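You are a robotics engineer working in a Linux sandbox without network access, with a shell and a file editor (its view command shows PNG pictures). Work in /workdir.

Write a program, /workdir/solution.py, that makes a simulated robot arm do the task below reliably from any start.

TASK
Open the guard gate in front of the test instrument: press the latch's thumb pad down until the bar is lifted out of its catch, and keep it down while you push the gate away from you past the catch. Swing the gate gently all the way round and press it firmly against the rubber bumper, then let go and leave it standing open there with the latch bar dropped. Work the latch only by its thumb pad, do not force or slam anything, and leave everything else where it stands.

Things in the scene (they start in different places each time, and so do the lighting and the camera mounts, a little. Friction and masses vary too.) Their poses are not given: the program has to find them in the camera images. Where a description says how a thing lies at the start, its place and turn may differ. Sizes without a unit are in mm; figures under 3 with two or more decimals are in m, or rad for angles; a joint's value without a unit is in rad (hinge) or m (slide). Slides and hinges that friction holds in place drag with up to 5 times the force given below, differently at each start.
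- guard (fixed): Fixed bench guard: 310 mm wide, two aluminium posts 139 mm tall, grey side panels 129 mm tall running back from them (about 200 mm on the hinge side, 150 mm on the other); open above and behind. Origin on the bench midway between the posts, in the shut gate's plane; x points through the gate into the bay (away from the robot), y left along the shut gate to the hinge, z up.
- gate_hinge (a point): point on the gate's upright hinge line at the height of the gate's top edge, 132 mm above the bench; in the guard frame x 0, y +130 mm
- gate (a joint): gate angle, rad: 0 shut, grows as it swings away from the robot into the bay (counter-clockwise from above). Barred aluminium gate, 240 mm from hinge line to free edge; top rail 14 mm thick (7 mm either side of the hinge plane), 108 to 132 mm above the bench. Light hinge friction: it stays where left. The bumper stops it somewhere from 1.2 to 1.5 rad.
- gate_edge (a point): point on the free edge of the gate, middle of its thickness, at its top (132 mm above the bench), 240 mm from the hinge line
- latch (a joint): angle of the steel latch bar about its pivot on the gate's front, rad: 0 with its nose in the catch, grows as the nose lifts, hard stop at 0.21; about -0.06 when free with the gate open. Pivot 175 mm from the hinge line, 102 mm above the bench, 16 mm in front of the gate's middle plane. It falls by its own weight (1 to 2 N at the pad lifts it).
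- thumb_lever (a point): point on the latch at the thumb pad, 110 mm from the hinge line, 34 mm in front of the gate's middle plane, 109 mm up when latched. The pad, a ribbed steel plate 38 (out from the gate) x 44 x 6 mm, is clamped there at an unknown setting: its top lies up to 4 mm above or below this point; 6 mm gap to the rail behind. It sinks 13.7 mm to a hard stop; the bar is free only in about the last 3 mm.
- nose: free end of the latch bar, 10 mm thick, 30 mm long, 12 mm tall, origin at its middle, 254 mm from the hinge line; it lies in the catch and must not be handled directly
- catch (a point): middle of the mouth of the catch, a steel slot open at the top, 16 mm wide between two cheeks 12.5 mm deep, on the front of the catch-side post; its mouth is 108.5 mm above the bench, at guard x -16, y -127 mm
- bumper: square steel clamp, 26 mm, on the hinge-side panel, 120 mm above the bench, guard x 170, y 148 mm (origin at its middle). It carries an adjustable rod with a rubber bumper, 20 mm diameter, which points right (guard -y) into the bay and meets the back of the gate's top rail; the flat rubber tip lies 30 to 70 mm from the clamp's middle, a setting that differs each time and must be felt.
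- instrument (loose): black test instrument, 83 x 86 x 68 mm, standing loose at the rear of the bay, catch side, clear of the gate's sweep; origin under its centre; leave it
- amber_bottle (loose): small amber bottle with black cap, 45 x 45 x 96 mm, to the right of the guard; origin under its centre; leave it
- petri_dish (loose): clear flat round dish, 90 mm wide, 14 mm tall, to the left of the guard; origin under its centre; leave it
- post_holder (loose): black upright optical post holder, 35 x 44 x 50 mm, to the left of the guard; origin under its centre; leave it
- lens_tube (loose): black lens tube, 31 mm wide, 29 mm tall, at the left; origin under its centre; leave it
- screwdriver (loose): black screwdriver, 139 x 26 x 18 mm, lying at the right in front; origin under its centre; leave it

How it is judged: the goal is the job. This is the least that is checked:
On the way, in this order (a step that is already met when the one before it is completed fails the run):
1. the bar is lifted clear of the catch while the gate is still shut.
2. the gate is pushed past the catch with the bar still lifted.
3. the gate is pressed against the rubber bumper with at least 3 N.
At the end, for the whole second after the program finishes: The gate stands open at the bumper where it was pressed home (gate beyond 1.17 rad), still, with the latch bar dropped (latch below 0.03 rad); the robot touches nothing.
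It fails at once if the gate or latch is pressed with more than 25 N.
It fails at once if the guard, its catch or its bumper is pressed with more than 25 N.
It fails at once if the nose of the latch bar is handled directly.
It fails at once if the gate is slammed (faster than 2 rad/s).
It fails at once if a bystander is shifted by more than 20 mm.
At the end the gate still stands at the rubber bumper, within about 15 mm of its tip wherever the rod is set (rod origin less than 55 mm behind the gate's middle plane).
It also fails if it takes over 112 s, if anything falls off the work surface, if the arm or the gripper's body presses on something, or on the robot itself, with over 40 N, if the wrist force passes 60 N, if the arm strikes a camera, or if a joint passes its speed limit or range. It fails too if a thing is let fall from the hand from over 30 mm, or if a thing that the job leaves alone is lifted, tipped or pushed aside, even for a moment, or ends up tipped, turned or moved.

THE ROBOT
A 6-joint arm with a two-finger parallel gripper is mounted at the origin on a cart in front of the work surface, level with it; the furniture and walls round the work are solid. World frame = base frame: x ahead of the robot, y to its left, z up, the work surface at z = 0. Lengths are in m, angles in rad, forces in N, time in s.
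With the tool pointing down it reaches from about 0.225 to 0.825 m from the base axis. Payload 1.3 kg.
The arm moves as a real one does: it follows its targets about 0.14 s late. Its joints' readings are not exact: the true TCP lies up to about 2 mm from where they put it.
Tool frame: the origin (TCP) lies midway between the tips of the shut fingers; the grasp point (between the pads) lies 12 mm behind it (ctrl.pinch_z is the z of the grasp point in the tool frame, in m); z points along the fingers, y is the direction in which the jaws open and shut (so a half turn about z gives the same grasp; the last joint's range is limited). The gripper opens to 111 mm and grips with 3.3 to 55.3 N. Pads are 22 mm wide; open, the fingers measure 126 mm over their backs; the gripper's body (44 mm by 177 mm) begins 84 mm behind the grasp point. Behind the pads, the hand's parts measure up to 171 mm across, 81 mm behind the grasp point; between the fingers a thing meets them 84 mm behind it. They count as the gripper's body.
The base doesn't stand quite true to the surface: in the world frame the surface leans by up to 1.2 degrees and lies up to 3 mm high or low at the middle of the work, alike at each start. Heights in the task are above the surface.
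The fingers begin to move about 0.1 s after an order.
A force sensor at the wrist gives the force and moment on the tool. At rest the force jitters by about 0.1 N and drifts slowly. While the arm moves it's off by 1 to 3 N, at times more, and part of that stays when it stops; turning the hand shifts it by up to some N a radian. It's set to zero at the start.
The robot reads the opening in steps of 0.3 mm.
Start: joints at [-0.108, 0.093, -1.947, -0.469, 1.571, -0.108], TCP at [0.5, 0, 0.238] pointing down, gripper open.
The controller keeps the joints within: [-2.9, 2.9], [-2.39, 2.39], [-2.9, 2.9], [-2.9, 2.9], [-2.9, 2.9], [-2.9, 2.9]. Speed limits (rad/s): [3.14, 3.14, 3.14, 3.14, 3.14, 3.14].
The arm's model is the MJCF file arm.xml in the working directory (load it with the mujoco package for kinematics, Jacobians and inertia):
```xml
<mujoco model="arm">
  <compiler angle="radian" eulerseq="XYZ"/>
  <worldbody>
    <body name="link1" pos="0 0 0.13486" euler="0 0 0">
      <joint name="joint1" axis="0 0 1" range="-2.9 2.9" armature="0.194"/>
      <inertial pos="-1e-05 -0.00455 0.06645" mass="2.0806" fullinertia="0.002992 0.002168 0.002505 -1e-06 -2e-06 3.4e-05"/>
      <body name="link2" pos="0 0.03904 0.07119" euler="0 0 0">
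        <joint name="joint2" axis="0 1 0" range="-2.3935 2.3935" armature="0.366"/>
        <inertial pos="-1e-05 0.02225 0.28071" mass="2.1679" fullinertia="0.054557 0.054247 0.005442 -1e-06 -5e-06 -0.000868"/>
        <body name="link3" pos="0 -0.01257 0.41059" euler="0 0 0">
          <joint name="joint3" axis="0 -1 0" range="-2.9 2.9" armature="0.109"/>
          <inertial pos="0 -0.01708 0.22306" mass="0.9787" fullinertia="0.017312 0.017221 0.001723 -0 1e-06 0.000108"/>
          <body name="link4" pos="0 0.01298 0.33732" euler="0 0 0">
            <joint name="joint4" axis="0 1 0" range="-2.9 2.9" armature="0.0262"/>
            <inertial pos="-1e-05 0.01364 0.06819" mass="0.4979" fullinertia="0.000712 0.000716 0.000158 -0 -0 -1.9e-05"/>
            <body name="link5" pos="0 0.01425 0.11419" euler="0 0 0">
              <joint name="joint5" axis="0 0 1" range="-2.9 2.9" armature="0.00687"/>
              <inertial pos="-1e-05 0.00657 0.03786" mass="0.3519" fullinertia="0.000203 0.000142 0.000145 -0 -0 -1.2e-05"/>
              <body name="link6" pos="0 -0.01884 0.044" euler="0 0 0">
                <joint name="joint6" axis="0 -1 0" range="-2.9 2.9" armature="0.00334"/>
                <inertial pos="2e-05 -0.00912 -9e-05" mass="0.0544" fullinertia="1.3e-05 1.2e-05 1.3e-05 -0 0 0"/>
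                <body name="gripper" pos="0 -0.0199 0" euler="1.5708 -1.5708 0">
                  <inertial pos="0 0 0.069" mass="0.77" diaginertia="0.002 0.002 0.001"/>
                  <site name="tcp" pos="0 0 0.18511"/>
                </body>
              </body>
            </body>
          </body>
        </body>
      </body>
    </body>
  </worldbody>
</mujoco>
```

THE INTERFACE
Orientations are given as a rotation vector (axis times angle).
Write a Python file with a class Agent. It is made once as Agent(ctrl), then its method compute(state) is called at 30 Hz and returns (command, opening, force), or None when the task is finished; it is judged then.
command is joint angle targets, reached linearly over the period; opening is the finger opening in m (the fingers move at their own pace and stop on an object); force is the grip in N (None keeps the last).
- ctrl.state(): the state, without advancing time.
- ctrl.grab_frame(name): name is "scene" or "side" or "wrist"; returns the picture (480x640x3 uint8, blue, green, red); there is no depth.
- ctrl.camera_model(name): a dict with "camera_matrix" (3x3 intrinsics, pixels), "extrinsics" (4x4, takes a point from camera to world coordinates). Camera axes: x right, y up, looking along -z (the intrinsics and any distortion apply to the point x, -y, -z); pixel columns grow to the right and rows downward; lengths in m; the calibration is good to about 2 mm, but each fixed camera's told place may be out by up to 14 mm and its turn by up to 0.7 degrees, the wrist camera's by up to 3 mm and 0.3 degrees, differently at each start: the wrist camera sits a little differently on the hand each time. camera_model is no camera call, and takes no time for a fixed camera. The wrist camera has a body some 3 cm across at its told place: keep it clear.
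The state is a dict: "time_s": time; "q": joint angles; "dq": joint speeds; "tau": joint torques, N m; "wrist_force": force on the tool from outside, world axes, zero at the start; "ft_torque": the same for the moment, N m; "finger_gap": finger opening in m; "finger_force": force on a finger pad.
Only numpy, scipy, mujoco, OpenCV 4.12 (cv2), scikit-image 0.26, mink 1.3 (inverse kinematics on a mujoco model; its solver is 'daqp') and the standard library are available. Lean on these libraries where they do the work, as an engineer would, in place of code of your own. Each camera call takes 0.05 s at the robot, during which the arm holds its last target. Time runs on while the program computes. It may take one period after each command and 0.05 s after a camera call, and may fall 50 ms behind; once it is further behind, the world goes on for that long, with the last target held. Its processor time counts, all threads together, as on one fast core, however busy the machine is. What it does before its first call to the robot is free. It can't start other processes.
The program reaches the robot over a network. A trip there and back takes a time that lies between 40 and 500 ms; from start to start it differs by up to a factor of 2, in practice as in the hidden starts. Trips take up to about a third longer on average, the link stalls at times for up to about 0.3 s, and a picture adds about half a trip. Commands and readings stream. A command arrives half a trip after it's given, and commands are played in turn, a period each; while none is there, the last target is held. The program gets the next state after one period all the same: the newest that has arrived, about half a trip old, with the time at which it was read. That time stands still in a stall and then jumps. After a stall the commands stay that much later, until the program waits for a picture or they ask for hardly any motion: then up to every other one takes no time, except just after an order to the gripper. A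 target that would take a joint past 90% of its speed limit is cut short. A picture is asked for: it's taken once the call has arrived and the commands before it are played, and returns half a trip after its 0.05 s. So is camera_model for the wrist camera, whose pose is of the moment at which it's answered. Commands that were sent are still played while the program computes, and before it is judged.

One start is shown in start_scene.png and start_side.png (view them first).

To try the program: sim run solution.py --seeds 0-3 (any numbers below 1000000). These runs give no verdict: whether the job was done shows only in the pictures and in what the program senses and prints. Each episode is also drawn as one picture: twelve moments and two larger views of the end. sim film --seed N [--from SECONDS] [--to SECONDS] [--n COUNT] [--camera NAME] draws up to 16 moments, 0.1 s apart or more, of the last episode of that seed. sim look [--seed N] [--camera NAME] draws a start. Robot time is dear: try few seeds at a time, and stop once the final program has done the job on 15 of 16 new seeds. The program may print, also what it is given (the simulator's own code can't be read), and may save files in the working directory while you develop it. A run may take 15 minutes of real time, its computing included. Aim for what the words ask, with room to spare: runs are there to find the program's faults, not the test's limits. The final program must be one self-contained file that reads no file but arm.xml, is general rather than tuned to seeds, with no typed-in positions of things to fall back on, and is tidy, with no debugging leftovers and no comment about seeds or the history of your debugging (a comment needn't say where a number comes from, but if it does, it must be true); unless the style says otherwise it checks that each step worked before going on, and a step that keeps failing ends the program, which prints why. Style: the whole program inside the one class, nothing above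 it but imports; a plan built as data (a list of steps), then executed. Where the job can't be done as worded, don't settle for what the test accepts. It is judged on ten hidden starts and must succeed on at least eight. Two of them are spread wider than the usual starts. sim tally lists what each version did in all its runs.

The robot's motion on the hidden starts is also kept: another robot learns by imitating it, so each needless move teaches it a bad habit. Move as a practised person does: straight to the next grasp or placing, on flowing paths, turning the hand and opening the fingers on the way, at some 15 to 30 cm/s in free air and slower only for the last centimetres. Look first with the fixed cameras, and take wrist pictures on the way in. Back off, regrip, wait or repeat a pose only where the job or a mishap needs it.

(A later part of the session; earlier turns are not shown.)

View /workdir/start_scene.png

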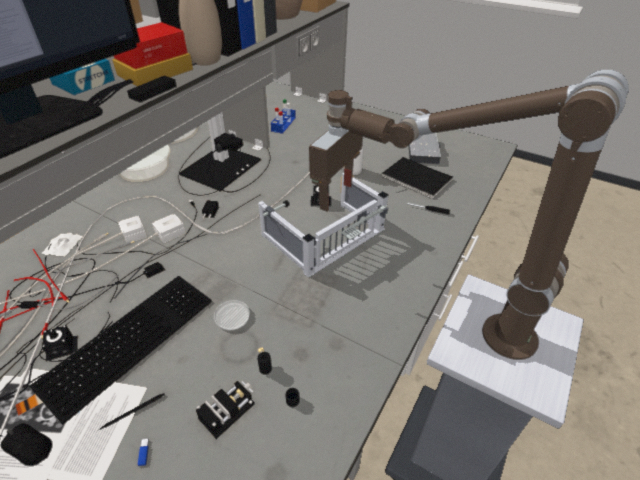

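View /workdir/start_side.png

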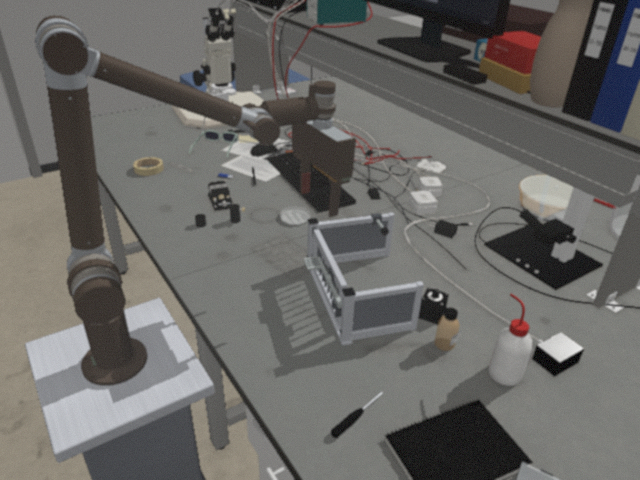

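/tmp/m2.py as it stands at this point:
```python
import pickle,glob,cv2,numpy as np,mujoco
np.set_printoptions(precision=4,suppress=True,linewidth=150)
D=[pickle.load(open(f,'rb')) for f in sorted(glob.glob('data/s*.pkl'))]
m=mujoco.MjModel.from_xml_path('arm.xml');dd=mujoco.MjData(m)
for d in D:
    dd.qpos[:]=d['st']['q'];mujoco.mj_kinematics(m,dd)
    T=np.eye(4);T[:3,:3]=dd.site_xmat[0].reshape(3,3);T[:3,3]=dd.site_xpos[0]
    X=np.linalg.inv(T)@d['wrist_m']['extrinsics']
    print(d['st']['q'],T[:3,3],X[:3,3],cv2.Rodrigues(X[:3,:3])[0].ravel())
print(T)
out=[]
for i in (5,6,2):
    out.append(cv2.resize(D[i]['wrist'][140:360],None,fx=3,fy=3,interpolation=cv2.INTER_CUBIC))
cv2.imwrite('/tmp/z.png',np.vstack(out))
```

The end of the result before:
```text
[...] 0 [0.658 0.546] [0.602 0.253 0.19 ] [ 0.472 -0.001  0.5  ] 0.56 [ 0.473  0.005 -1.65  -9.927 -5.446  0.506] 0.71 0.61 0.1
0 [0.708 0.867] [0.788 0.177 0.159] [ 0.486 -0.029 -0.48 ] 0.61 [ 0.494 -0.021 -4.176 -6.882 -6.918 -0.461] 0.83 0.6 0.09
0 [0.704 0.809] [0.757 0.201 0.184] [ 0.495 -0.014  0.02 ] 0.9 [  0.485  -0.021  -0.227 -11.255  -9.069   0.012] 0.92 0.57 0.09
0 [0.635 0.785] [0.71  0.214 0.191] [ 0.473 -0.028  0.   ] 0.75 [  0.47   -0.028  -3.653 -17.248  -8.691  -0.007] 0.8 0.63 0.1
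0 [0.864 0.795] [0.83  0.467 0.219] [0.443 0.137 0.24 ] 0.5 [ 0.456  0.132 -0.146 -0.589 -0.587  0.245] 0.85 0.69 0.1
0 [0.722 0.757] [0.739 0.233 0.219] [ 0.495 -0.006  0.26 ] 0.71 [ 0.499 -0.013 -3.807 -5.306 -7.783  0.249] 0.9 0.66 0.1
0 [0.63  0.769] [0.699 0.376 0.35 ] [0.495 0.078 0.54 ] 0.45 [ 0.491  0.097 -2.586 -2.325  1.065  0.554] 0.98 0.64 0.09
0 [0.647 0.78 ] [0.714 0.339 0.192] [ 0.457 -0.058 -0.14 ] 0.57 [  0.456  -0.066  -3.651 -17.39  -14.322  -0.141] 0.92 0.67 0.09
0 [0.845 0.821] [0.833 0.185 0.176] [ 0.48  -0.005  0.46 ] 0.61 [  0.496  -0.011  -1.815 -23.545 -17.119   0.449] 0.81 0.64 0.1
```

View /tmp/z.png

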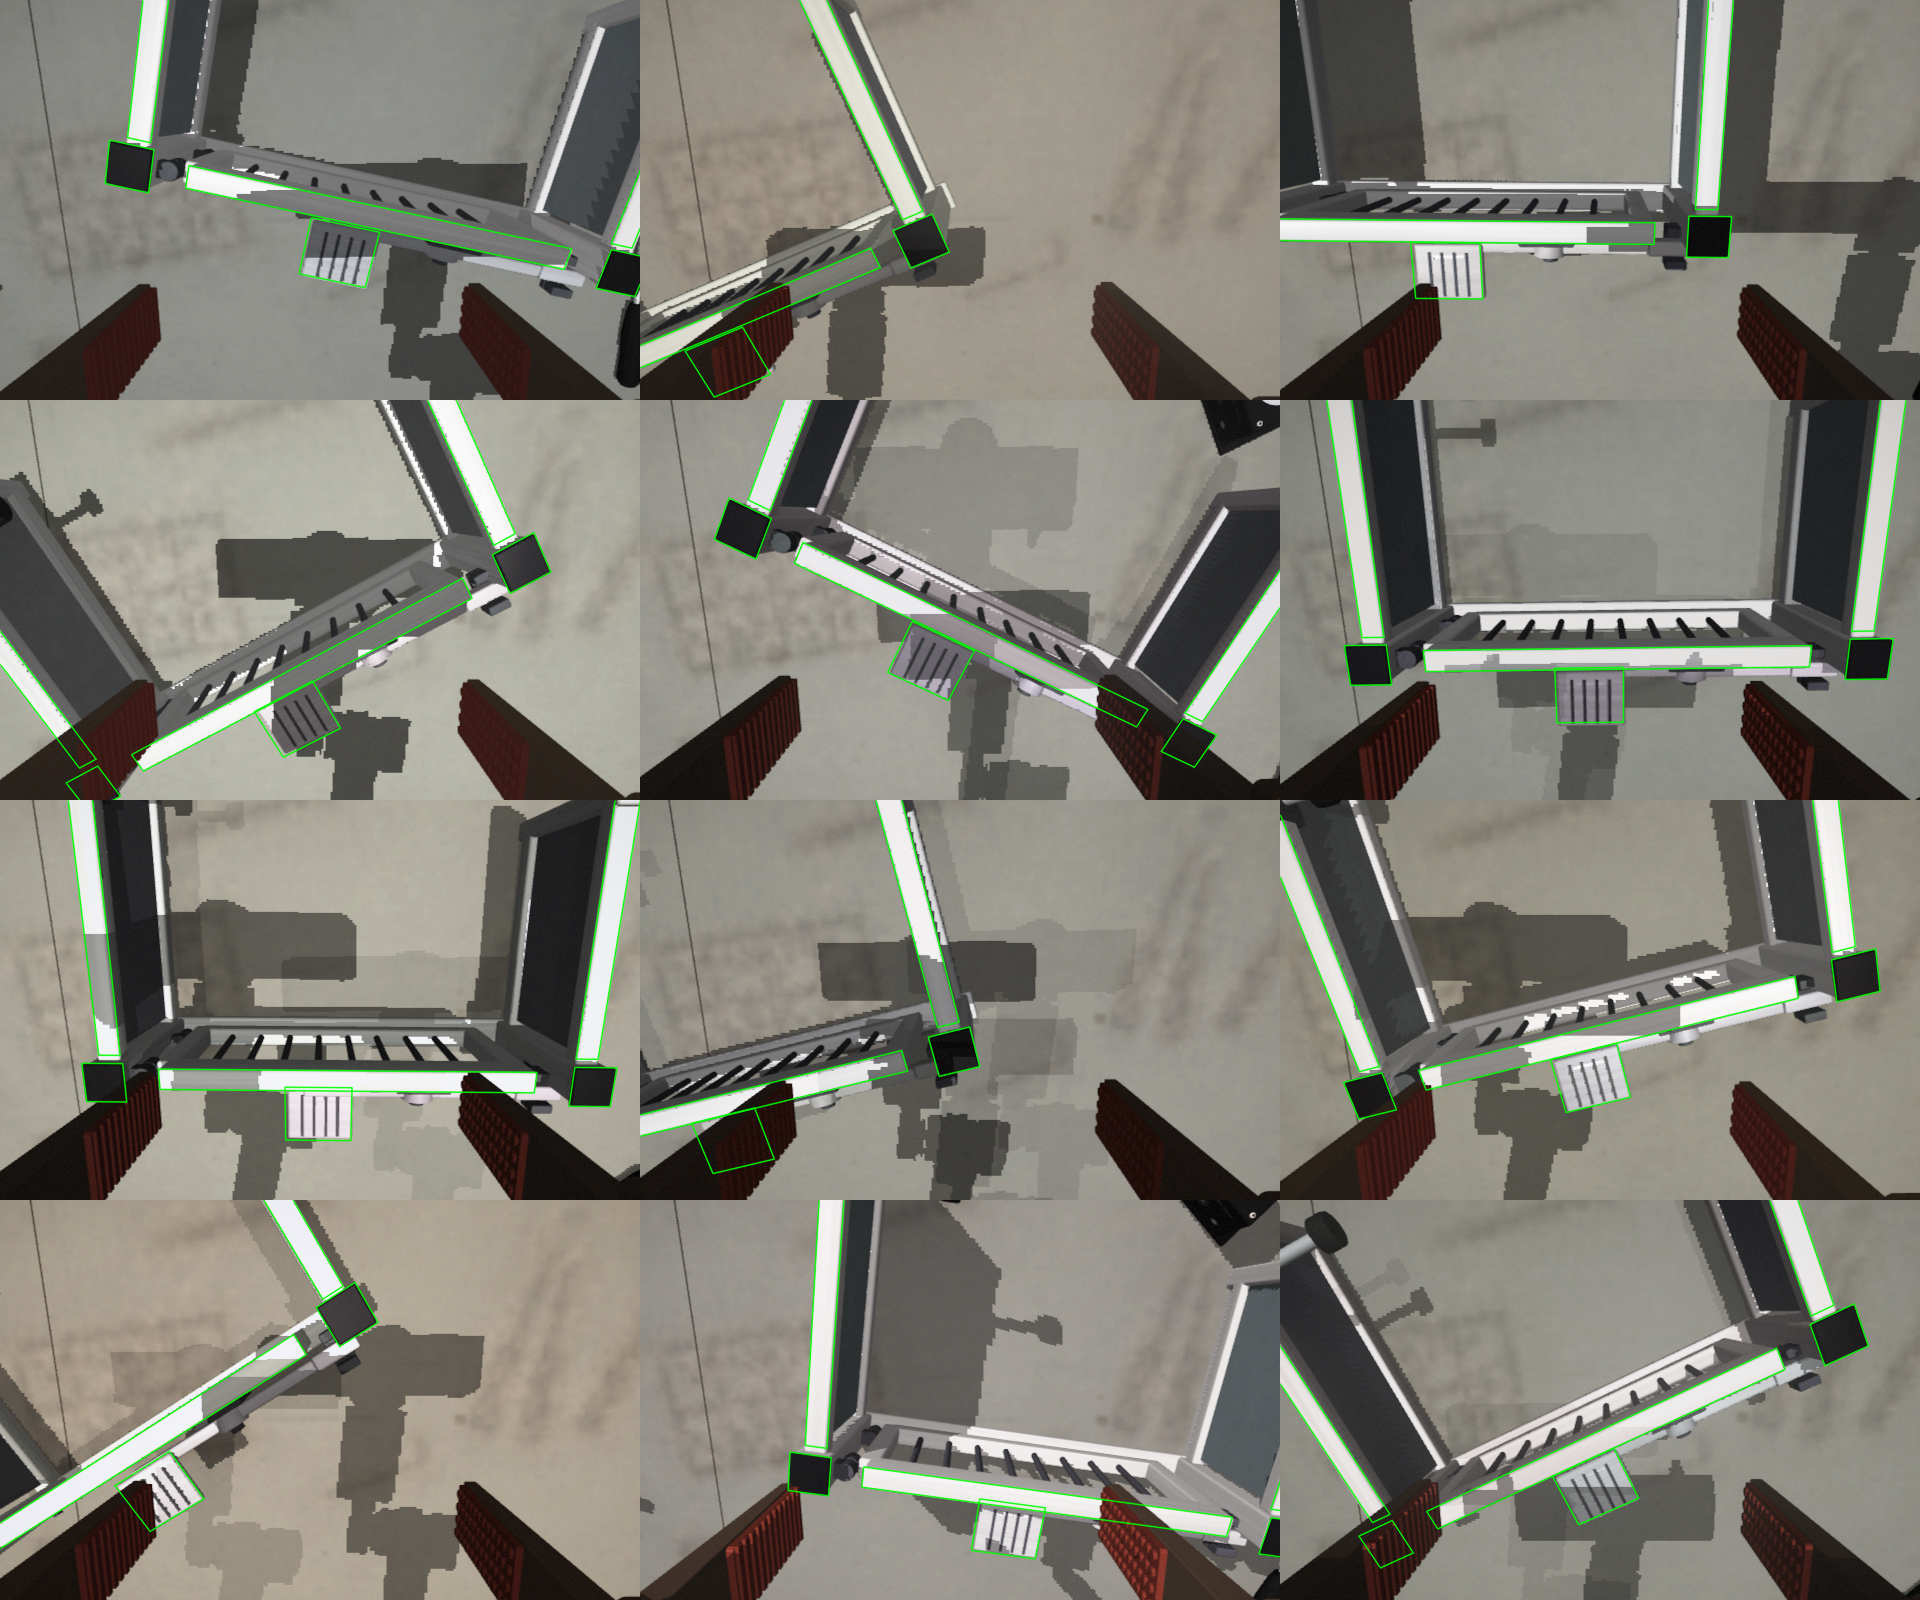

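```bash
cd /workdir; mkdir -p log; (cat per.py | sed 's/^class P:/import mujoco, mink, pickle, time\nclass Agent:/'; cat <<'E'

    def __init__(s, ctrl):
        s.ctrl=ctrl; s.model=mujoco.MjModel.from_xml_path('arm.xml'); s.conf=mink.Configuration(s.model); s.data=mujoco.MjData(s.model)
        s.task=mink.FrameTask('tcp','site',1.0,0.3); s.run=s.main(); s.log=[]; s.open=0.0; s.tag=''; s.pics=[]
    def fk(s,q):
        s.data.qpos[:]=q; mujoco.mj_kinematics(s.model,s.data); T=np.eye(4); T[:3,:3]=s.data.site_xmat[0].reshape(3,3); T[:3,3]=s.data.site_xpos[0]; return T
    def ik(s,T):
        s.task.set_target(mink.SE3.from_matrix(T))
        for _ in range(2): s.conf.integrate_inplace(mink.solve_ik(s.conf,[s.task],1.0,'daqp',damping=1e-6),1.0)
        s.T=T; return s.conf.q
    def look(s,n):
        im=s.ctrl.grab_frame(n); m=s.ctrl.camera_model(n); s.pics.append((n,im,m,s.ctrl.state()))
        return dict(shade=np.log(np.float32(cv2.cvtColor(im,cv2.COLOR_BGR2GRAY))+15),K=m['camera_matrix'],pose=m['extrinsics'])
    def hand(s,th,r,out,z):
        T=s.G@s.frame((0,.13,0),(0,0,th))@s.frame((-out,-r,z),(np.pi,0,0)); return T
    def move(s,T,dur):
        A=mink.SE3.from_matrix(s.T);B=mink.SE3.from_matrix(T);n=int(dur*30);p0=s.T[:3,3].copy()
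        for i in range(1,n+1):
            u=i/n;u=u*u*(3-2*u);X=np.eye(4);X[:3,:3]=A.rotation().interpolate(B.rotation(),u).as_matrix();X[:3,3]=p0+u*(T[:3,3]-p0);yield s.ik(X)
    def hold(s,t):
        for _ in range(int(t*30)): yield s.conf.q
    def compute(s,st):
        s.st=st; q=next(s.run,None)
        if q is None:
            pickle.dump(dict(log=s.log,pics=s.pics,G=s.G),open('log/e%d.pkl'%(time.time()*1000),'wb')); return None
        s.log.append((s.tag,st,q.copy(),s.T.copy(),s.fk(st['q']))); return q,s.open,20.
    def main(s):
        s.conf.update(s.st['q']); s.T=s.fk(s.st['q'])
        g=max(s.search_guard([s.look('scene'),s.look('side')]),key=lambda f:f[0])[1]
        s.G=s.frame((*g[:2],0),(0,0,g[2]))
        yield from s.hold(.5)
        s.tag='hover'
        yield from s.move(s.hand(0,.11,.037,.235),1.3); yield from s.hold(.5)
        w=s.look('wrist'); sc,g=s.slide_outline(w,g,s.CAPS+s.RAILS,.036,.003,np.arange(-.08,.081,.02)); s.G,q=s.fit_outline(w,g); print(sc,q,s.dbg[2])
        s.tag='down'
        yield from s.move(s.hand(0,.11,.037,.118),1.0); yield from s.hold(.5); s.look('wrist')
        f0=s.st['wrist_force'].copy(); z=.118; s.tag='press'
        while s.st['wrist_force'][2]-f0[2]<5 and z>.08:
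            z-=(.012 if z>.104 else .004)/30; yield s.ik(s.hand(0,.11,.037,z))
        s.tag='held'; yield from s.hold(1); s.look('wrist')
        s.tag='drag'
        for u in np.linspace(0,1,45):
            yield s.ik(s.hand(.35*u*u*(3-2*u),.11,.037,z))
        yield from s.hold(.5); s.look('wrist')
        s.tag='up'
        yield from s.move(s.hand(.35,.11,.037,.121),.7)
        yield from s.move(s.hand(.35,.148,.018,.121),.7);yield from s.hold(.3); s.look('wrist')
        s.tag='swing'
        for u in np.linspace(0,1,60):
            yield s.ik(s.hand(.35+.8*u*u*(3-2*u),.148,.018,.121))
        yield from s.hold(.5); s.look('wrist'); th=1.15; f0=s.st['wrist_force'].copy(); s.tag='feel'
        while -(s.st['wrist_force']-f0)@s.T[:3,0]<5 and th<1.6:
            th+=.008/.148/30; yield s.ik(s.hand(th,.148,.018,.121))
        s.tag='held2'; yield from s.hold(1); s.look('wrist'); print(z,th)
        s.tag='off'
        yield from s.move(s.hand(th,.148,.030,.121),1.5)
        yield from s.move(s.hand(th,.148,.037,.22),1);yield from s.hold(.3); s.look('wrist')
E
) > exp.py; time sim run exp.py --seeds 6
cat > pl.py <<'E'
import pickle,glob,sys,numpy as np,cv2
np.set_printoptions(precision=1,suppress=True,linewidth=170)
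L=pickle.load(open(sorted(glob.glob('log/*.pkl'))[-1],'rb'));G=L['G']
for i,(tag,st,q,T,M) in enumerate(L['log']):
    if i%4: continue
    Gi=np.linalg.inv(G)
    print(i,tag,'%.2f'%st['time_s'],'cmd',(Gi@T)[:3,3]*1000,'err',(M[:3,3]-T[:3,3])@T[:3,:3]*1000,'F',st['wrist_force']@T[:3,:3],'%.1f'%(st['finger_gap']*1000))
ims=[p[1] for p in L['pics'][2:]];ims+=[ims[0]*0]*(-len(ims)%3)
cv2.imwrite('/tmp/z.png',np.vstack([np.hstack(ims[i:i+3]) for i in range(0,len(ims),3)]))
E
python pl.py
```

View /tmp/z.png

```text
seed 6: ran (28.42 s, 0.61 s of it while the program computed)
  peaks (forces smoothed over 0.04 s; joint_speed as a share of its limit): {'wrist_N': 12.26, 'joint_speed': 0.2}
  printed:
    0.70026916 0.9897959183673469 [ 4.84586828e-01 -2.08011546e-02 -2.39466901e-04 -1.31776042e-02
     -9.86306142e-03  1.26544907e-02]
    0.09613333333333346 1.3355855855855836
seed 6 drawn, picture: /workdir/pics/film_13_6.png
1 run
0  0.00 cmd [ 13.   14.6 234.2] err [0. 0. 0.] F [0. 0. 0.] 111.0
4  1.23 cmd [ 13.   14.6 234.2] err [-0.  -0.1  0. ] F [ 0.1 -0.1 -0.1] 111.0
8  1.37 cmd [ 13.   14.6 234.2] err [-0.  -0.1 -0. ] F [ 0.1 -0.1 -0.2] 111.0
12  1.50 cmd [ 13.   14.6 234.2] err [-0.6  0.2  0.4] F [-0.3  0.  -0. ] 97.8
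16 hover 1.62 cmd [ 12.7  14.7 234.2] err [-0.3  0.3  0.5] F [-0.1 -0.2 -0.1] 78.3
20 hover 1.77 cmd [ 10.6  15.2 234.3] err [1.8 0.7 0.5] F [-0.1 -0.1 -0. ] 55.7
24 hover 1.88 cmd [  6.9  16.  234.4] err [5.5 1.6 0.5] F [-0.2 -0.1  0.1] 38.6
28 hover 2.03 cmd [  2.   17.2 234.6] err [9.3 2.3 0.8] F [-0.  -0.   0.3] 13.2
32 hover 2.17 cmd [ -3.5  18.5 234.9] err [12.6  3.2  0.5] F [0.1 0.  0.3] 0.7
36 hover 2.28 cmd [ -9.3  19.8 235.1] err [15.2  4.   0.5] F [-0.  -0.1 -0.2] 0.3
40 hover 2.42 cmd [-14.7  21.  235.4] err [15.8  4.5  0.4] F [ 0.2 -0.   0. ] 0.3
44 hover 2.57 cmd [-19.3  22.1 235.6] err [14.6  4.7  0.4] F [ 0.5  0.  -0.4] 0.3
48 hover 2.69 cmd [-22.7  22.9 235.7] err [12.8  4.2  0.3] F [-0.1 -0.4 -0.1] 0.3
52 hover 2.83 cmd [-24.3  23.3 235.8] err [8.8 2.7 0.1] F [ 0.1  0.4 -0.4] 0.3
56 hover 2.98 cmd [-24.3  23.3 235.8] err [4.3 1.3 0. ] F [-0.3  0.1  0. ] 0.3
60 hover 3.08 cmd [-24.3  23.3 235.8] err [ 1.9  0.5 -0.1] F [ 0.1 -0.3  0. ] 0.3
64 hover 3.23 cmd [-24.3  23.3 235.8] err [ 0.3  0.  -0.1] F [ 0.1 -0.1 -0.2] 0.3
68 hover 3.36 cmd [-24.3  23.3 235.8] err [ 0.1 -0.  -0. ] F [ 0.1  0.1 -0.1] 0.3
72 down 4.10 cmd [-25.   23.1 230.1] err [ 0.6 -0.2 -5.8] F [0.1 0.1 0.1] 0.3
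76 down 4.24 cmd [-26.6  22.7 215.2] err [  2.1  -0.8 -20.7] F [0.2 0.  0. ] 0.3
80 down 4.36 cmd [-28.8  22.1 194.3] err [  4.3  -1.5 -41. ] F [ 0.3 -0.4 -0.5] 0.3
84 down 4.52 cmd [-31.3  21.5 171. ] err [  6.   -2.3 -56.2] F [-0.5  0.6 -0.8] 0.3
88 down 4.64 cmd [-33.7  20.8 148.5] err [  6.6  -2.9 -62.4] F [ 0.  -0.1 -0.5] 0.3
92 down 4.77 cmd [-35.7  20.3 130.3] err [  6.7  -3.3 -60.6] F [ 0.3  0.7 -0.6] 0.3
96 down 4.91 cmd [-36.8  20.  119.5] err [  5.8  -3.6 -49.3] F [ 0.5 -0.5  0.3] 0.3
100 down 5.03 cmd [-37.  20. 118.] err [  3.6  -3.4 -30.9] F [ 0.1 -0.2 -0.3] 0.3
104 down 5.17 cmd [-37.  20. 118.] err [  1.6  -3.  -14.5] F [-0.1 -0.1  0.4] 0.3
108 down 5.32 cmd [-37.  20. 118.] err [ 0.5 -2.4 -4.6] F [-0.1 -0.1  0.3] 0.3
112 down 5.44 cmd [-37.  20. 118.] err [ 0.5 -1.4 -2.2] F [ 0.1 -0.3 -0.2] 0.3
116 press 6.09 cmd [-37.   20.  116.8] err [ 0.   0.1 -1.2] F [-0.1 -0.  -0.3] 0.3
120 press 6.20 cmd [-37.   20.  115.2] err [ 0.   0.1 -2.8] F [-0.1 -0.2 -0.2] 0.3
124 press 6.37 cmd [-37.   20.  113.6] err [ 0.1  0.1 -4. ] F [-0.1 -0.1 -0.2] 0.3
128 press 6.44 cmd [-37.  20. 112.] err [ 0.   0.1 -4.9] F [-0.2 -0.2 -0.1] 0.3
132 press 6.61 cmd [-37.   20.  110.4] err [-0.   0.1 -4.5] F [-0.2  0.1  0.1] 0.3
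136 press 6.73 cmd [-37.   20.  108.8] err [ 0.   0.1 -4.6] F [ 0.  -0.2 -0.1] 0.3
140 press 6.89 cmd [-37.   20.  107.2] err [ 0.  -0.  -4.5] F [-0.9 -0.1 -1.2] 0.3
144 press 7.03 cmd [-37.   20.  105.6] err [ 0.  -0.3 -4.5] F [-1.  -0.4 -1.2] 0.3
148 press 7.16 cmd [-37.  20. 104.] err [ 0.1 -0.5 -4.6] F [-0.8 -0.1 -1.2] 0.3
152 press 7.29 cmd [-37.   20.  103.2] err [ 0.  -0.6 -3.7] F [-0.8 -0.2 -1.4] 0.3
156 press 7.43 cmd [-37.   20.  102.7] err [ 0.  -0.8 -2.6] F [-0.7 -0.4 -1.3] 0.3
160 press 7.54 cmd [-37.   20.  102.1] err [ 0.1 -0.8 -1.9] F [-0.7 -0.1 -0.9] 0.3
164 press 7.69 cmd [-37.   20.  101.6] err [ 0.1 -0.9 -1.6] F [-0.8 -0.3 -1.2] 0.3
168 press 7.83 cmd [-37.   20.  101.1] err [ 0.  -0.9 -1.5] F [-0.9 -0.4 -1.1] 0.3
172 press 7.95 cmd [-37.   20.  100.5] err [ 0.  -0.9 -1.5] F [-0.9 -0.7 -1.3] 0.3
176 press 8.09 cmd [-37.  20. 100.] err [ 0.1 -0.9 -1.6] F [-0.9 -0.6 -1.1] 0.3
180 press 8.19 cmd [-37.   20.   99.5] err [ 0.  -0.9 -1.7] F [-1.  -0.7 -1.3] 0.3
184 press 8.36 cmd [-37.   20.   98.9] err [ 0.  -0.9 -1.6] F [-1.  -0.7 -1.2] 0.3
188 press 8.47 cmd [-37.   20.   98.4] err [ 0.  -0.8 -1.6] F [-1.  -1.  -1.1] 0.3
192 press 8.63 cmd [-37.   20.   97.9] err [ 0.  -0.8 -1.6] F [-1.  -0.7 -1.1] 0.3
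196 press 8.76 cmd [-37.   20.   97.3] err [ 0.1 -0.8 -1.8] F [-1.7 -0.8 -2.4] 0.3
200 press 8.85 cmd [-37.   20.   96.8] err [ 0.3 -0.8 -2.2] F [-1.8 -0.7 -3.2] 0.3
204 press 9.03 cmd [-37.   20.   96.3] err [ 1.  -0.5 -2.6] F [-1.9 -0.8 -5. ] 0.3
208 held 9.15 cmd [-37.   20.   96.1] err [ 1.4 -0.4 -2.7] F [-1.9 -0.9 -6.2] 0.3
212 held 9.29 cmd [-37.   20.   96.1] err [ 1.9 -0.2 -2.6] F [-1.6 -0.6 -7. ] 0.3
216 held 9.42 cmd [-37.   20.   96.1] err [ 2.4 -0.  -2.6] F [-1.5 -0.5 -7.4] 0.3
220 held 9.55 cmd [-37.   20.   96.1] err [ 2.5  0.  -2.5] F [-1.8 -0.6 -7.8] 0.3
224 held 9.70 cmd [-37.   20.   96.1] err [ 2.6  0.  -2.5] F [-1.6 -0.5 -7.8] 0.3
228 held 9.81 cmd [-37.   20.   96.1] err [ 2.6 -0.  -2.6] F [-1.7 -0.6 -7.9] 0.3
232 held 9.96 cmd [-37.   20.   96.1] err [ 2.6  0.  -2.6] F [-1.8 -0.6 -7.8] 0.3
236 drag 10.09 cmd [-37.   20.   96.1] err [ 2.6  0.  -2.5] F [-1.8 -0.5 -7.8] 0.3
240 drag 10.84 cmd [-36.1  19.7  96.1] err [ 1.7 -0.3 -2.6] F [-1.7 -0.6 -7.8] 0.3
244 drag 10.97 cmd [-33.6  18.9  96.1] err [-0.8 -1.1 -2.6] F [-1.7 -0.6 -7.8] 0.3
248 drag 11.12 cmd [-29.9  17.9  96.1] err [-4.3 -2.4 -2.5] F [-1.9 -0.7 -8.6] 0.3
252 drag 11.25 cmd [-25.2  16.7  96.1] err [-8.  -3.9 -2.3] F [ -2.2  -1.2 -11.8] 0.3
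256 drag 11.35 cmd [-20.   15.7  96.1] err [-10.9  -5.1  -2.4] F [ -1.8  -1.5 -10.9] 0.3
260 drag 11.52 cmd [-14.5  14.9  96.1] err [-11.9  -5.5  -2.4] F [ -1.5  -1.5 -11. ] 0.3
264 drag 11.65 cmd [-9.2 14.3 96.1] err [-13.2  -6.1  -2.3] F [ -1.9  -1.1 -10.8] 0.3
268 drag 11.78 cmd [-4.5 14.  96.1] err [-13.2  -6.1  -2.3] F [ -1.6  -1.5 -11.1] 0.3
272 drag 11.91 cmd [-0.6 13.9 96.1] err [-11.9  -5.4  -2.3] F [ -1.9  -1.6 -10.8] 0.3
276 drag 12.04 cmd [ 2.  14.  96.1] err [-9.4 -4.3 -2.3] F [ -2.2  -2.5 -10.7] 0.3
280 drag 12.18 cmd [ 3.  14.  96.1] err [-5.7 -2.6 -2.3] F [ -1.6  -2.7 -10.5] 0.3
284 drag 12.22 cmd [ 3.  14.  96.1] err [-4.4 -2.1 -2.3] F [ -1.9  -2.9 -10.6] 0.3
288 drag 12.43 cmd [ 3.  14.  96.1] err [ 0.  -0.5 -2.3] F [ -1.7  -3.3 -10.7] 0.3
292 drag 12.57 cmd [ 3.  14.  96.1] err [ 1.  -0.2 -2.2] F [ -1.8  -3.4 -10.9] 0.3
296 up 12.68 cmd [ 3.  14.  96.3] err [ 1.2 -0.1 -2.1] F [ -1.8  -3.5 -10.8] 0.3
300 up 13.43 cmd [ 3.  14.  99.7] err [ 1.3 -0.   1.3] F [ -1.8  -3.4 -10.7] 0.3
304 up 13.54 cmd [  3.   14.  105.9] err [ 1.3 -0.   7.5] F [ -1.7  -3.4 -10.7] 0.3
308 up 13.65 cmd [  3.   14.  112.9] err [ 1.3 -0.1 14.6] F [ -1.5  -3.3 -10.8] 0.3
312 up 13.82 cmd [  3.   14.  118.6] err [ 0.3 -0.4 19.7] F [ 2.4 -0.8 -3.7] 0.3
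316 up 13.95 cmd [  3.  14. 121.] err [-4.7 -1.  20.7] F [-1.  -0.8  0.6] 0.3
320 up 14.09 cmd [  5.9  11.2 121. ] err [-5.1 -2.5 10.7] F [-1.6 -1.  -0.5] 0.3
324 up 14.22 cmd [ 13.    4.5 121. ] err [-8.6 -9.   3.6] F [-1.  -0.3 -0.2] 0.3
328 up 14.37 cmd [ 21.7  -3.7 121. ] err [-13.7 -17.3   1.2] F [-1.1 -0.4 -0.4] 0.3
332 up 14.50 cmd [ 29.4 -11.  121. ] err [-12.2 -26.6  -2.8] F [-0.5 -1.1 -0.6] 0.3
336 up 14.59 cmd [ 33.6 -15.  121. ] err [-10.8 -27.6  -3.4] F [-0.5 -1.2 -0.5] 0.3
340 up 14.59 cmd [ 33.8 -15.2 121. ] err [-10.9 -27.8  -3.4] F [-0.5 -1.2 -0.5] 0.3
344 up 14.88 cmd [ 33.8 -15.2 121. ] err [-4.5 -6.2 -0.9] F [-0.6 -0.2  0. ] 0.3
348 swing 15.67 cmd [ 33.9 -15.2 121. ] err [-0.  -0.1  0. ] F [-1.3 -1.2  0. ] 0.3
352 swing 15.78 cmd [ 36.2 -14.6 121. ] err [-2.3 -0.4  0. ] F [-1.2 -1.1  0.2] 0.3
356 swing 15.93 cmd [ 41.1 -13.3 121. ] err [-7.3 -1.1 -0. ] F [-1.2 -1.1  0.1] 0.3
360 swing 16.03 cmd [ 48.1 -11.1 121. ] err [-14.5  -2.4   0. ] F [-2.1 -1.9 -0.7] 0.3
364 swing 16.19 cmd [ 56.7  -7.9 121. ] err [-20.9  -3.4   0.2] F [-2.5 -2.  -0.6] 0.3
368 swing 16.34 cmd [ 66.3  -3.5 121. ] err [-25.4  -4.2   0.3] F [-2.5 -2.5  0.2] 0.3
372 swing 16.48 cmd [ 76.4   2.  121. ] err [-29.   -5.3   0.4] F [-1.9 -2.4 -0.2] 0.3
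376 swing 16.60 cmd [ 86.5   8.6 121. ] err [-32.1  -6.4   0.4] F [-2.3 -2.3 -0. ] 0.3
380 swing 16.72 cmd [ 96.  16. 121.] err [-34.8  -7.5   0.5] F [-2.3 -2.4 -0.7] 0.3
384 swing 16.88 cmd [104.7  23.8 121. ] err [-34.6  -6.7   0.6] F [-0.9 -3.4 -0.7] 0.3
388 swing 17.00 cmd [112.1  31.7 121. ] err [-37.3  -5.5   0.5] F [-3.5 -3.6  0.4] 0.3
392 swing 17.05 cmd [118.2  39.1 121. ] err [-42.1  -7.4   0.5] F [-3.  -2.6  0.8] 0.3
396 swing 17.26 cmd [122.8  45.5 121. ] err [-32.8  -3.9   0.6] F [-1.4 -2.9  0.5] 0.3
400 swing 17.38 cmd [125.9  50.2 121. ] err [-33.3  -4.2   0.5] F [-2.6 -3.4  0.3] 0.3
404 swing 17.50 cmd [127.5  52.8 121. ] err [-29.6  -3.2   0.4] F [-1.9 -1.   1.3] 0.3
408 swing 17.67 cmd [127.7  53.1 121. ] err [-19.3  -0.4   0.4] F [-2.7 -2.1  2. ] 0.3
412 swing 17.78 cmd [127.7  53.1 121. ] err [-12.4   0.8   0.2] F [-2.9 -0.9  1. ] 0.3
416 swing 17.93 cmd [127.7  53.1 121. ] err [-4.6  1.1 -0.4] F [-3.2 -0.8  0.8] 0.3
420 swing 18.07 cmd [127.7  53.1 121. ] err [-1.2  0.9 -0.6] F [-2.8 -1.1  0.1] 0.3
424 feel 18.71 cmd [128.2  53.8 121. ] err [-0.6  0.3 -0.5] F [-3.  -0.9 -0.9] 0.3
428 feel 18.89 cmd [128.7  54.7 121. ] err [-1.6  0.1 -0.5] F [-3.1 -1.2 -0.9] 0.3
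432 feel 18.99 cmd [129.2  55.7 121. ] err [-2.6 -0.1 -0.4] F [-3.1 -1.2 -1.3] 0.3
436 feel 19.16 cmd [129.8  56.6 121. ] err [-2.8 -1.   0.4] F [-3.  -1.6 -1.1] 0.3
440 feel 19.29 cmd [130.3  57.5 121. ] err [-2.8 -1.   0.5] F [-2.7 -1.9 -1. ] 0.3
444 feel 19.40 cmd [130.8  58.5 121. ] err [-2.9 -1.1  0.5] F [-2.9 -2.  -1. ] 0.3
448 feel 19.56 cmd [131.3  59.4 121. ] err [-2.7 -1.   0.5] F [-3.  -2.1 -1. ] 0.3
452 feel 19.68 cmd [131.8  60.4 121. ] err [-2.8 -1.   0.5] F [-2.8 -2.2 -0.9] 0.3
456 feel 19.81 cmd [132.3  61.3 121. ] err [-2.8 -1.   0.5] F [-2.9 -2.5 -0.6] 0.3
460 feel 19.96 cmd [132.8  62.3 121. ] err [-2.7 -1.   0.5] F [-2.7 -3.1 -0.7] 0.3
464 feel 20.03 cmd [133.3  63.2 121. ] err [-3.2 -1.1  0.5] F [-2.7 -3.4 -0.9] 0.3
468 feel 20.15 cmd [133.8  64.2 121. ] err [-3.4 -1.1  0.5] F [-2.5 -3.7 -0.7] 0.3
472 feel 20.36 cmd [134.3  65.2 121. ] err [-2.9 -1.   0.6] F [-2.9 -4.1  0.1] 0.3
476 feel 20.49 cmd [134.7  66.1 121. ] err [-3.5 -0.9  0.5] F [-2.6 -4.  -0. ] 0.3
480 feel 20.61 cmd [135.2  67.1 121. ] err [-4.2 -0.8  0.4] F [-3.1 -4.2  0.1] 0.3
484 feel 20.73 cmd [135.6  68.1 121. ] err [-4.3 -0.8  0.4] F [-2.8 -3.9  0.3] 0.3
488 feel 20.88 cmd [136.1  69.1 121. ] err [-4.2 -0.7  0.3] F [-2.9 -3.6  0.7] 0.3
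492 feel 21.02 cmd [136.5  70.  121. ] err [-4.2 -0.6  0.2] F [-3.  -3.7  1. ] 0.3
496 feel 21.15 cmd [136.9  71.  121. ] err [-4.2 -0.5  0.1] F [-3.  -3.6  1.2] 0.3
500 feel 21.27 cmd [137.4  72.  121. ] err [-4.3 -0.5  0.1] F [-2.6 -3.4  1.2] 0.3
504 feel 21.39 cmd [137.8  73.  121. ] err [-4.4 -0.5 -0. ] F [-2.5 -3.2  0.9] 0.3
508 feel 21.55 cmd [138.2  74.  121. ] err [-4.7 -0.6  0.1] F [-3.7 -4.3  0.1] 0.3
512 feel 21.68 cmd [138.6  75.  121. ] err [-5.6 -0.5  0. ] F [-4.7 -5.8 -0.9] 0.3
516 feel 21.80 cmd [139.  76. 121.] err [-6.6 -0.6  0.1] F [-5.8 -7.1 -2. ] 0.3
520 feel 21.90 cmd [139.4  77.  121. ] err [-7.6 -0.7  0.1] F [-6.5 -8.  -2.7] 0.3
524 feel 22.09 cmd [139.7  78.  121. ] err [-8.6 -0.6  0.2] F [-7.6 -8.8 -2.9] 0.3
528 held2 22.18 cmd [139.7  78.  121. ] err [-8.6 -0.4  0.2] F [-8.  -9.2 -3.5] 0.3
532 held2 22.36 cmd [139.7  78.  121. ] err [-8.6 -0.1  0.3] F [ -9.2 -10.   -3.8] 0.3
536 held2 22.46 cmd [139.7  78.  121. ] err [-8.6  0.1  0.4] F [ -9.5 -10.2  -3.9] 0.3
540 held2 22.62 cmd [139.7  78.  121. ] err [-8.6  0.4  0.4] F [-10.1 -10.5  -4. ] 0.3
544 held2 22.74 cmd [139.7  78.  121. ] err [-8.7  0.4  0.4] F [-10.  -10.5  -4. ] 0.3
548 held2 22.85 cmd [139.7  78.  121. ] err [-8.6  0.4  0.5] F [-10.2 -10.5  -4. ] 0.3
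552 held2 23.02 cmd [139.7  78.  121. ] err [-8.6  0.4  0.5] F [-10.1 -10.6  -4. ] 0.3
556 off 23.70 cmd [139.7  77.9 121. ] err [-8.6  0.4  0.4] F [-10.1 -10.5  -4. ] 0.3
560 off 23.82 cmd [139.6  77.4 121. ] err [-8.1  0.4  0.5] F [-10.2 -10.5  -4.2] 0.3
564 off 23.98 cmd [139.4  76.5 121. ] err [-7.1  0.4  0.5] F [-10.1 -10.5  -4. ] 0.3
568 off 24.12 cmd [139.1  75.3 121. ] err [-5.9  0.4  0.5] F [-10.1 -10.5  -4. ] 0.3
572 off 24.24 cmd [138.7  73.9 121. ] err [-4.4  0.4  0.4] F [-10.1 -10.3  -4. ] 0.3
576 off 24.35 cmd [138.4  72.4 121. ] err [-2.8  0.4  0.4] F [-10.  -10.2  -3.9] 0.3
580 off 24.52 cmd [138.   70.8 121. ] err [-1.3  0.4  0.4] F [-10.2 -10.   -3.8] 0.3
584 off 24.65 cmd [137.7  69.4 121. ] err [0.2 0.4 0.5] F [-9.9 -9.9 -3.7] 0.3
588 off 24.78 cmd [137.4  68.1 121. ] err [1.5 0.5 0.5] F [ -9.2 -10.5  -3.9] 0.3
592 off 24.91 cmd [137.1  67.1 121. ] err [2.5 0.7 0.5] F [-7.4 -8.2 -1.9] 0.3
596 off 25.03 cmd [137.   66.5 121. ] err [3.1 0.9 0.6] F [-6.5 -7.5 -1.3] 0.3
600 off 25.18 cmd [136.9  66.3 121.3] err [3.2 0.9 1. ] F [-5.4 -7.  -1. ] 0.3
604 off 25.32 cmd [136.8  65.8 128.3] err [3.7 1.  8. ] F [-5.  -6.9 -0.8] 0.3
608 off 25.43 cmd [136.6  64.9 142.4] err [ 4.6  1.2 22. ] F [-4.4 -6.2 -0.2] 0.3
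612 off 25.57 cmd [136.3  63.6 160.7] err [ 5.9  1.1 40.3] F [-3.5 -3.8  1.3] 0.3
616 off 25.72 cmd [136.   62.3 180.3] err [ 7.1 -0.9 52.1] F [-1.6 -2.9  0.2] 0.3
620 off 25.85 cmd [135.7  61.  198.6] err [ 6.7 -2.2 55.8] F [-1.5 -1.9  0.2] 0.3
624 off 25.96 cmd [135.4  60.  212.7] err [ 5.7 -1.1 54. ] F [-1.8 -2.3 -0.4] 0.3
628 off 26.11 cmd [135.3  59.5 219.7] err [ 4.7 -1.4 41.5] F [-1.7 -2.9  0.4] 0.3
632 off 26.22 cmd [135.3  59.5 220. ] err [ 3.7 -1.  26.9] F [-1.2 -2.3 -0.2] 0.3
636 off 26.38 cmd [135.3  59.5 220. ] err [ 2.  -0.9 10.8] F [-1.  -3.1  1. ] 0.3

real	0m22.443s
user	0m0.017s
sys	0m0.009s
```

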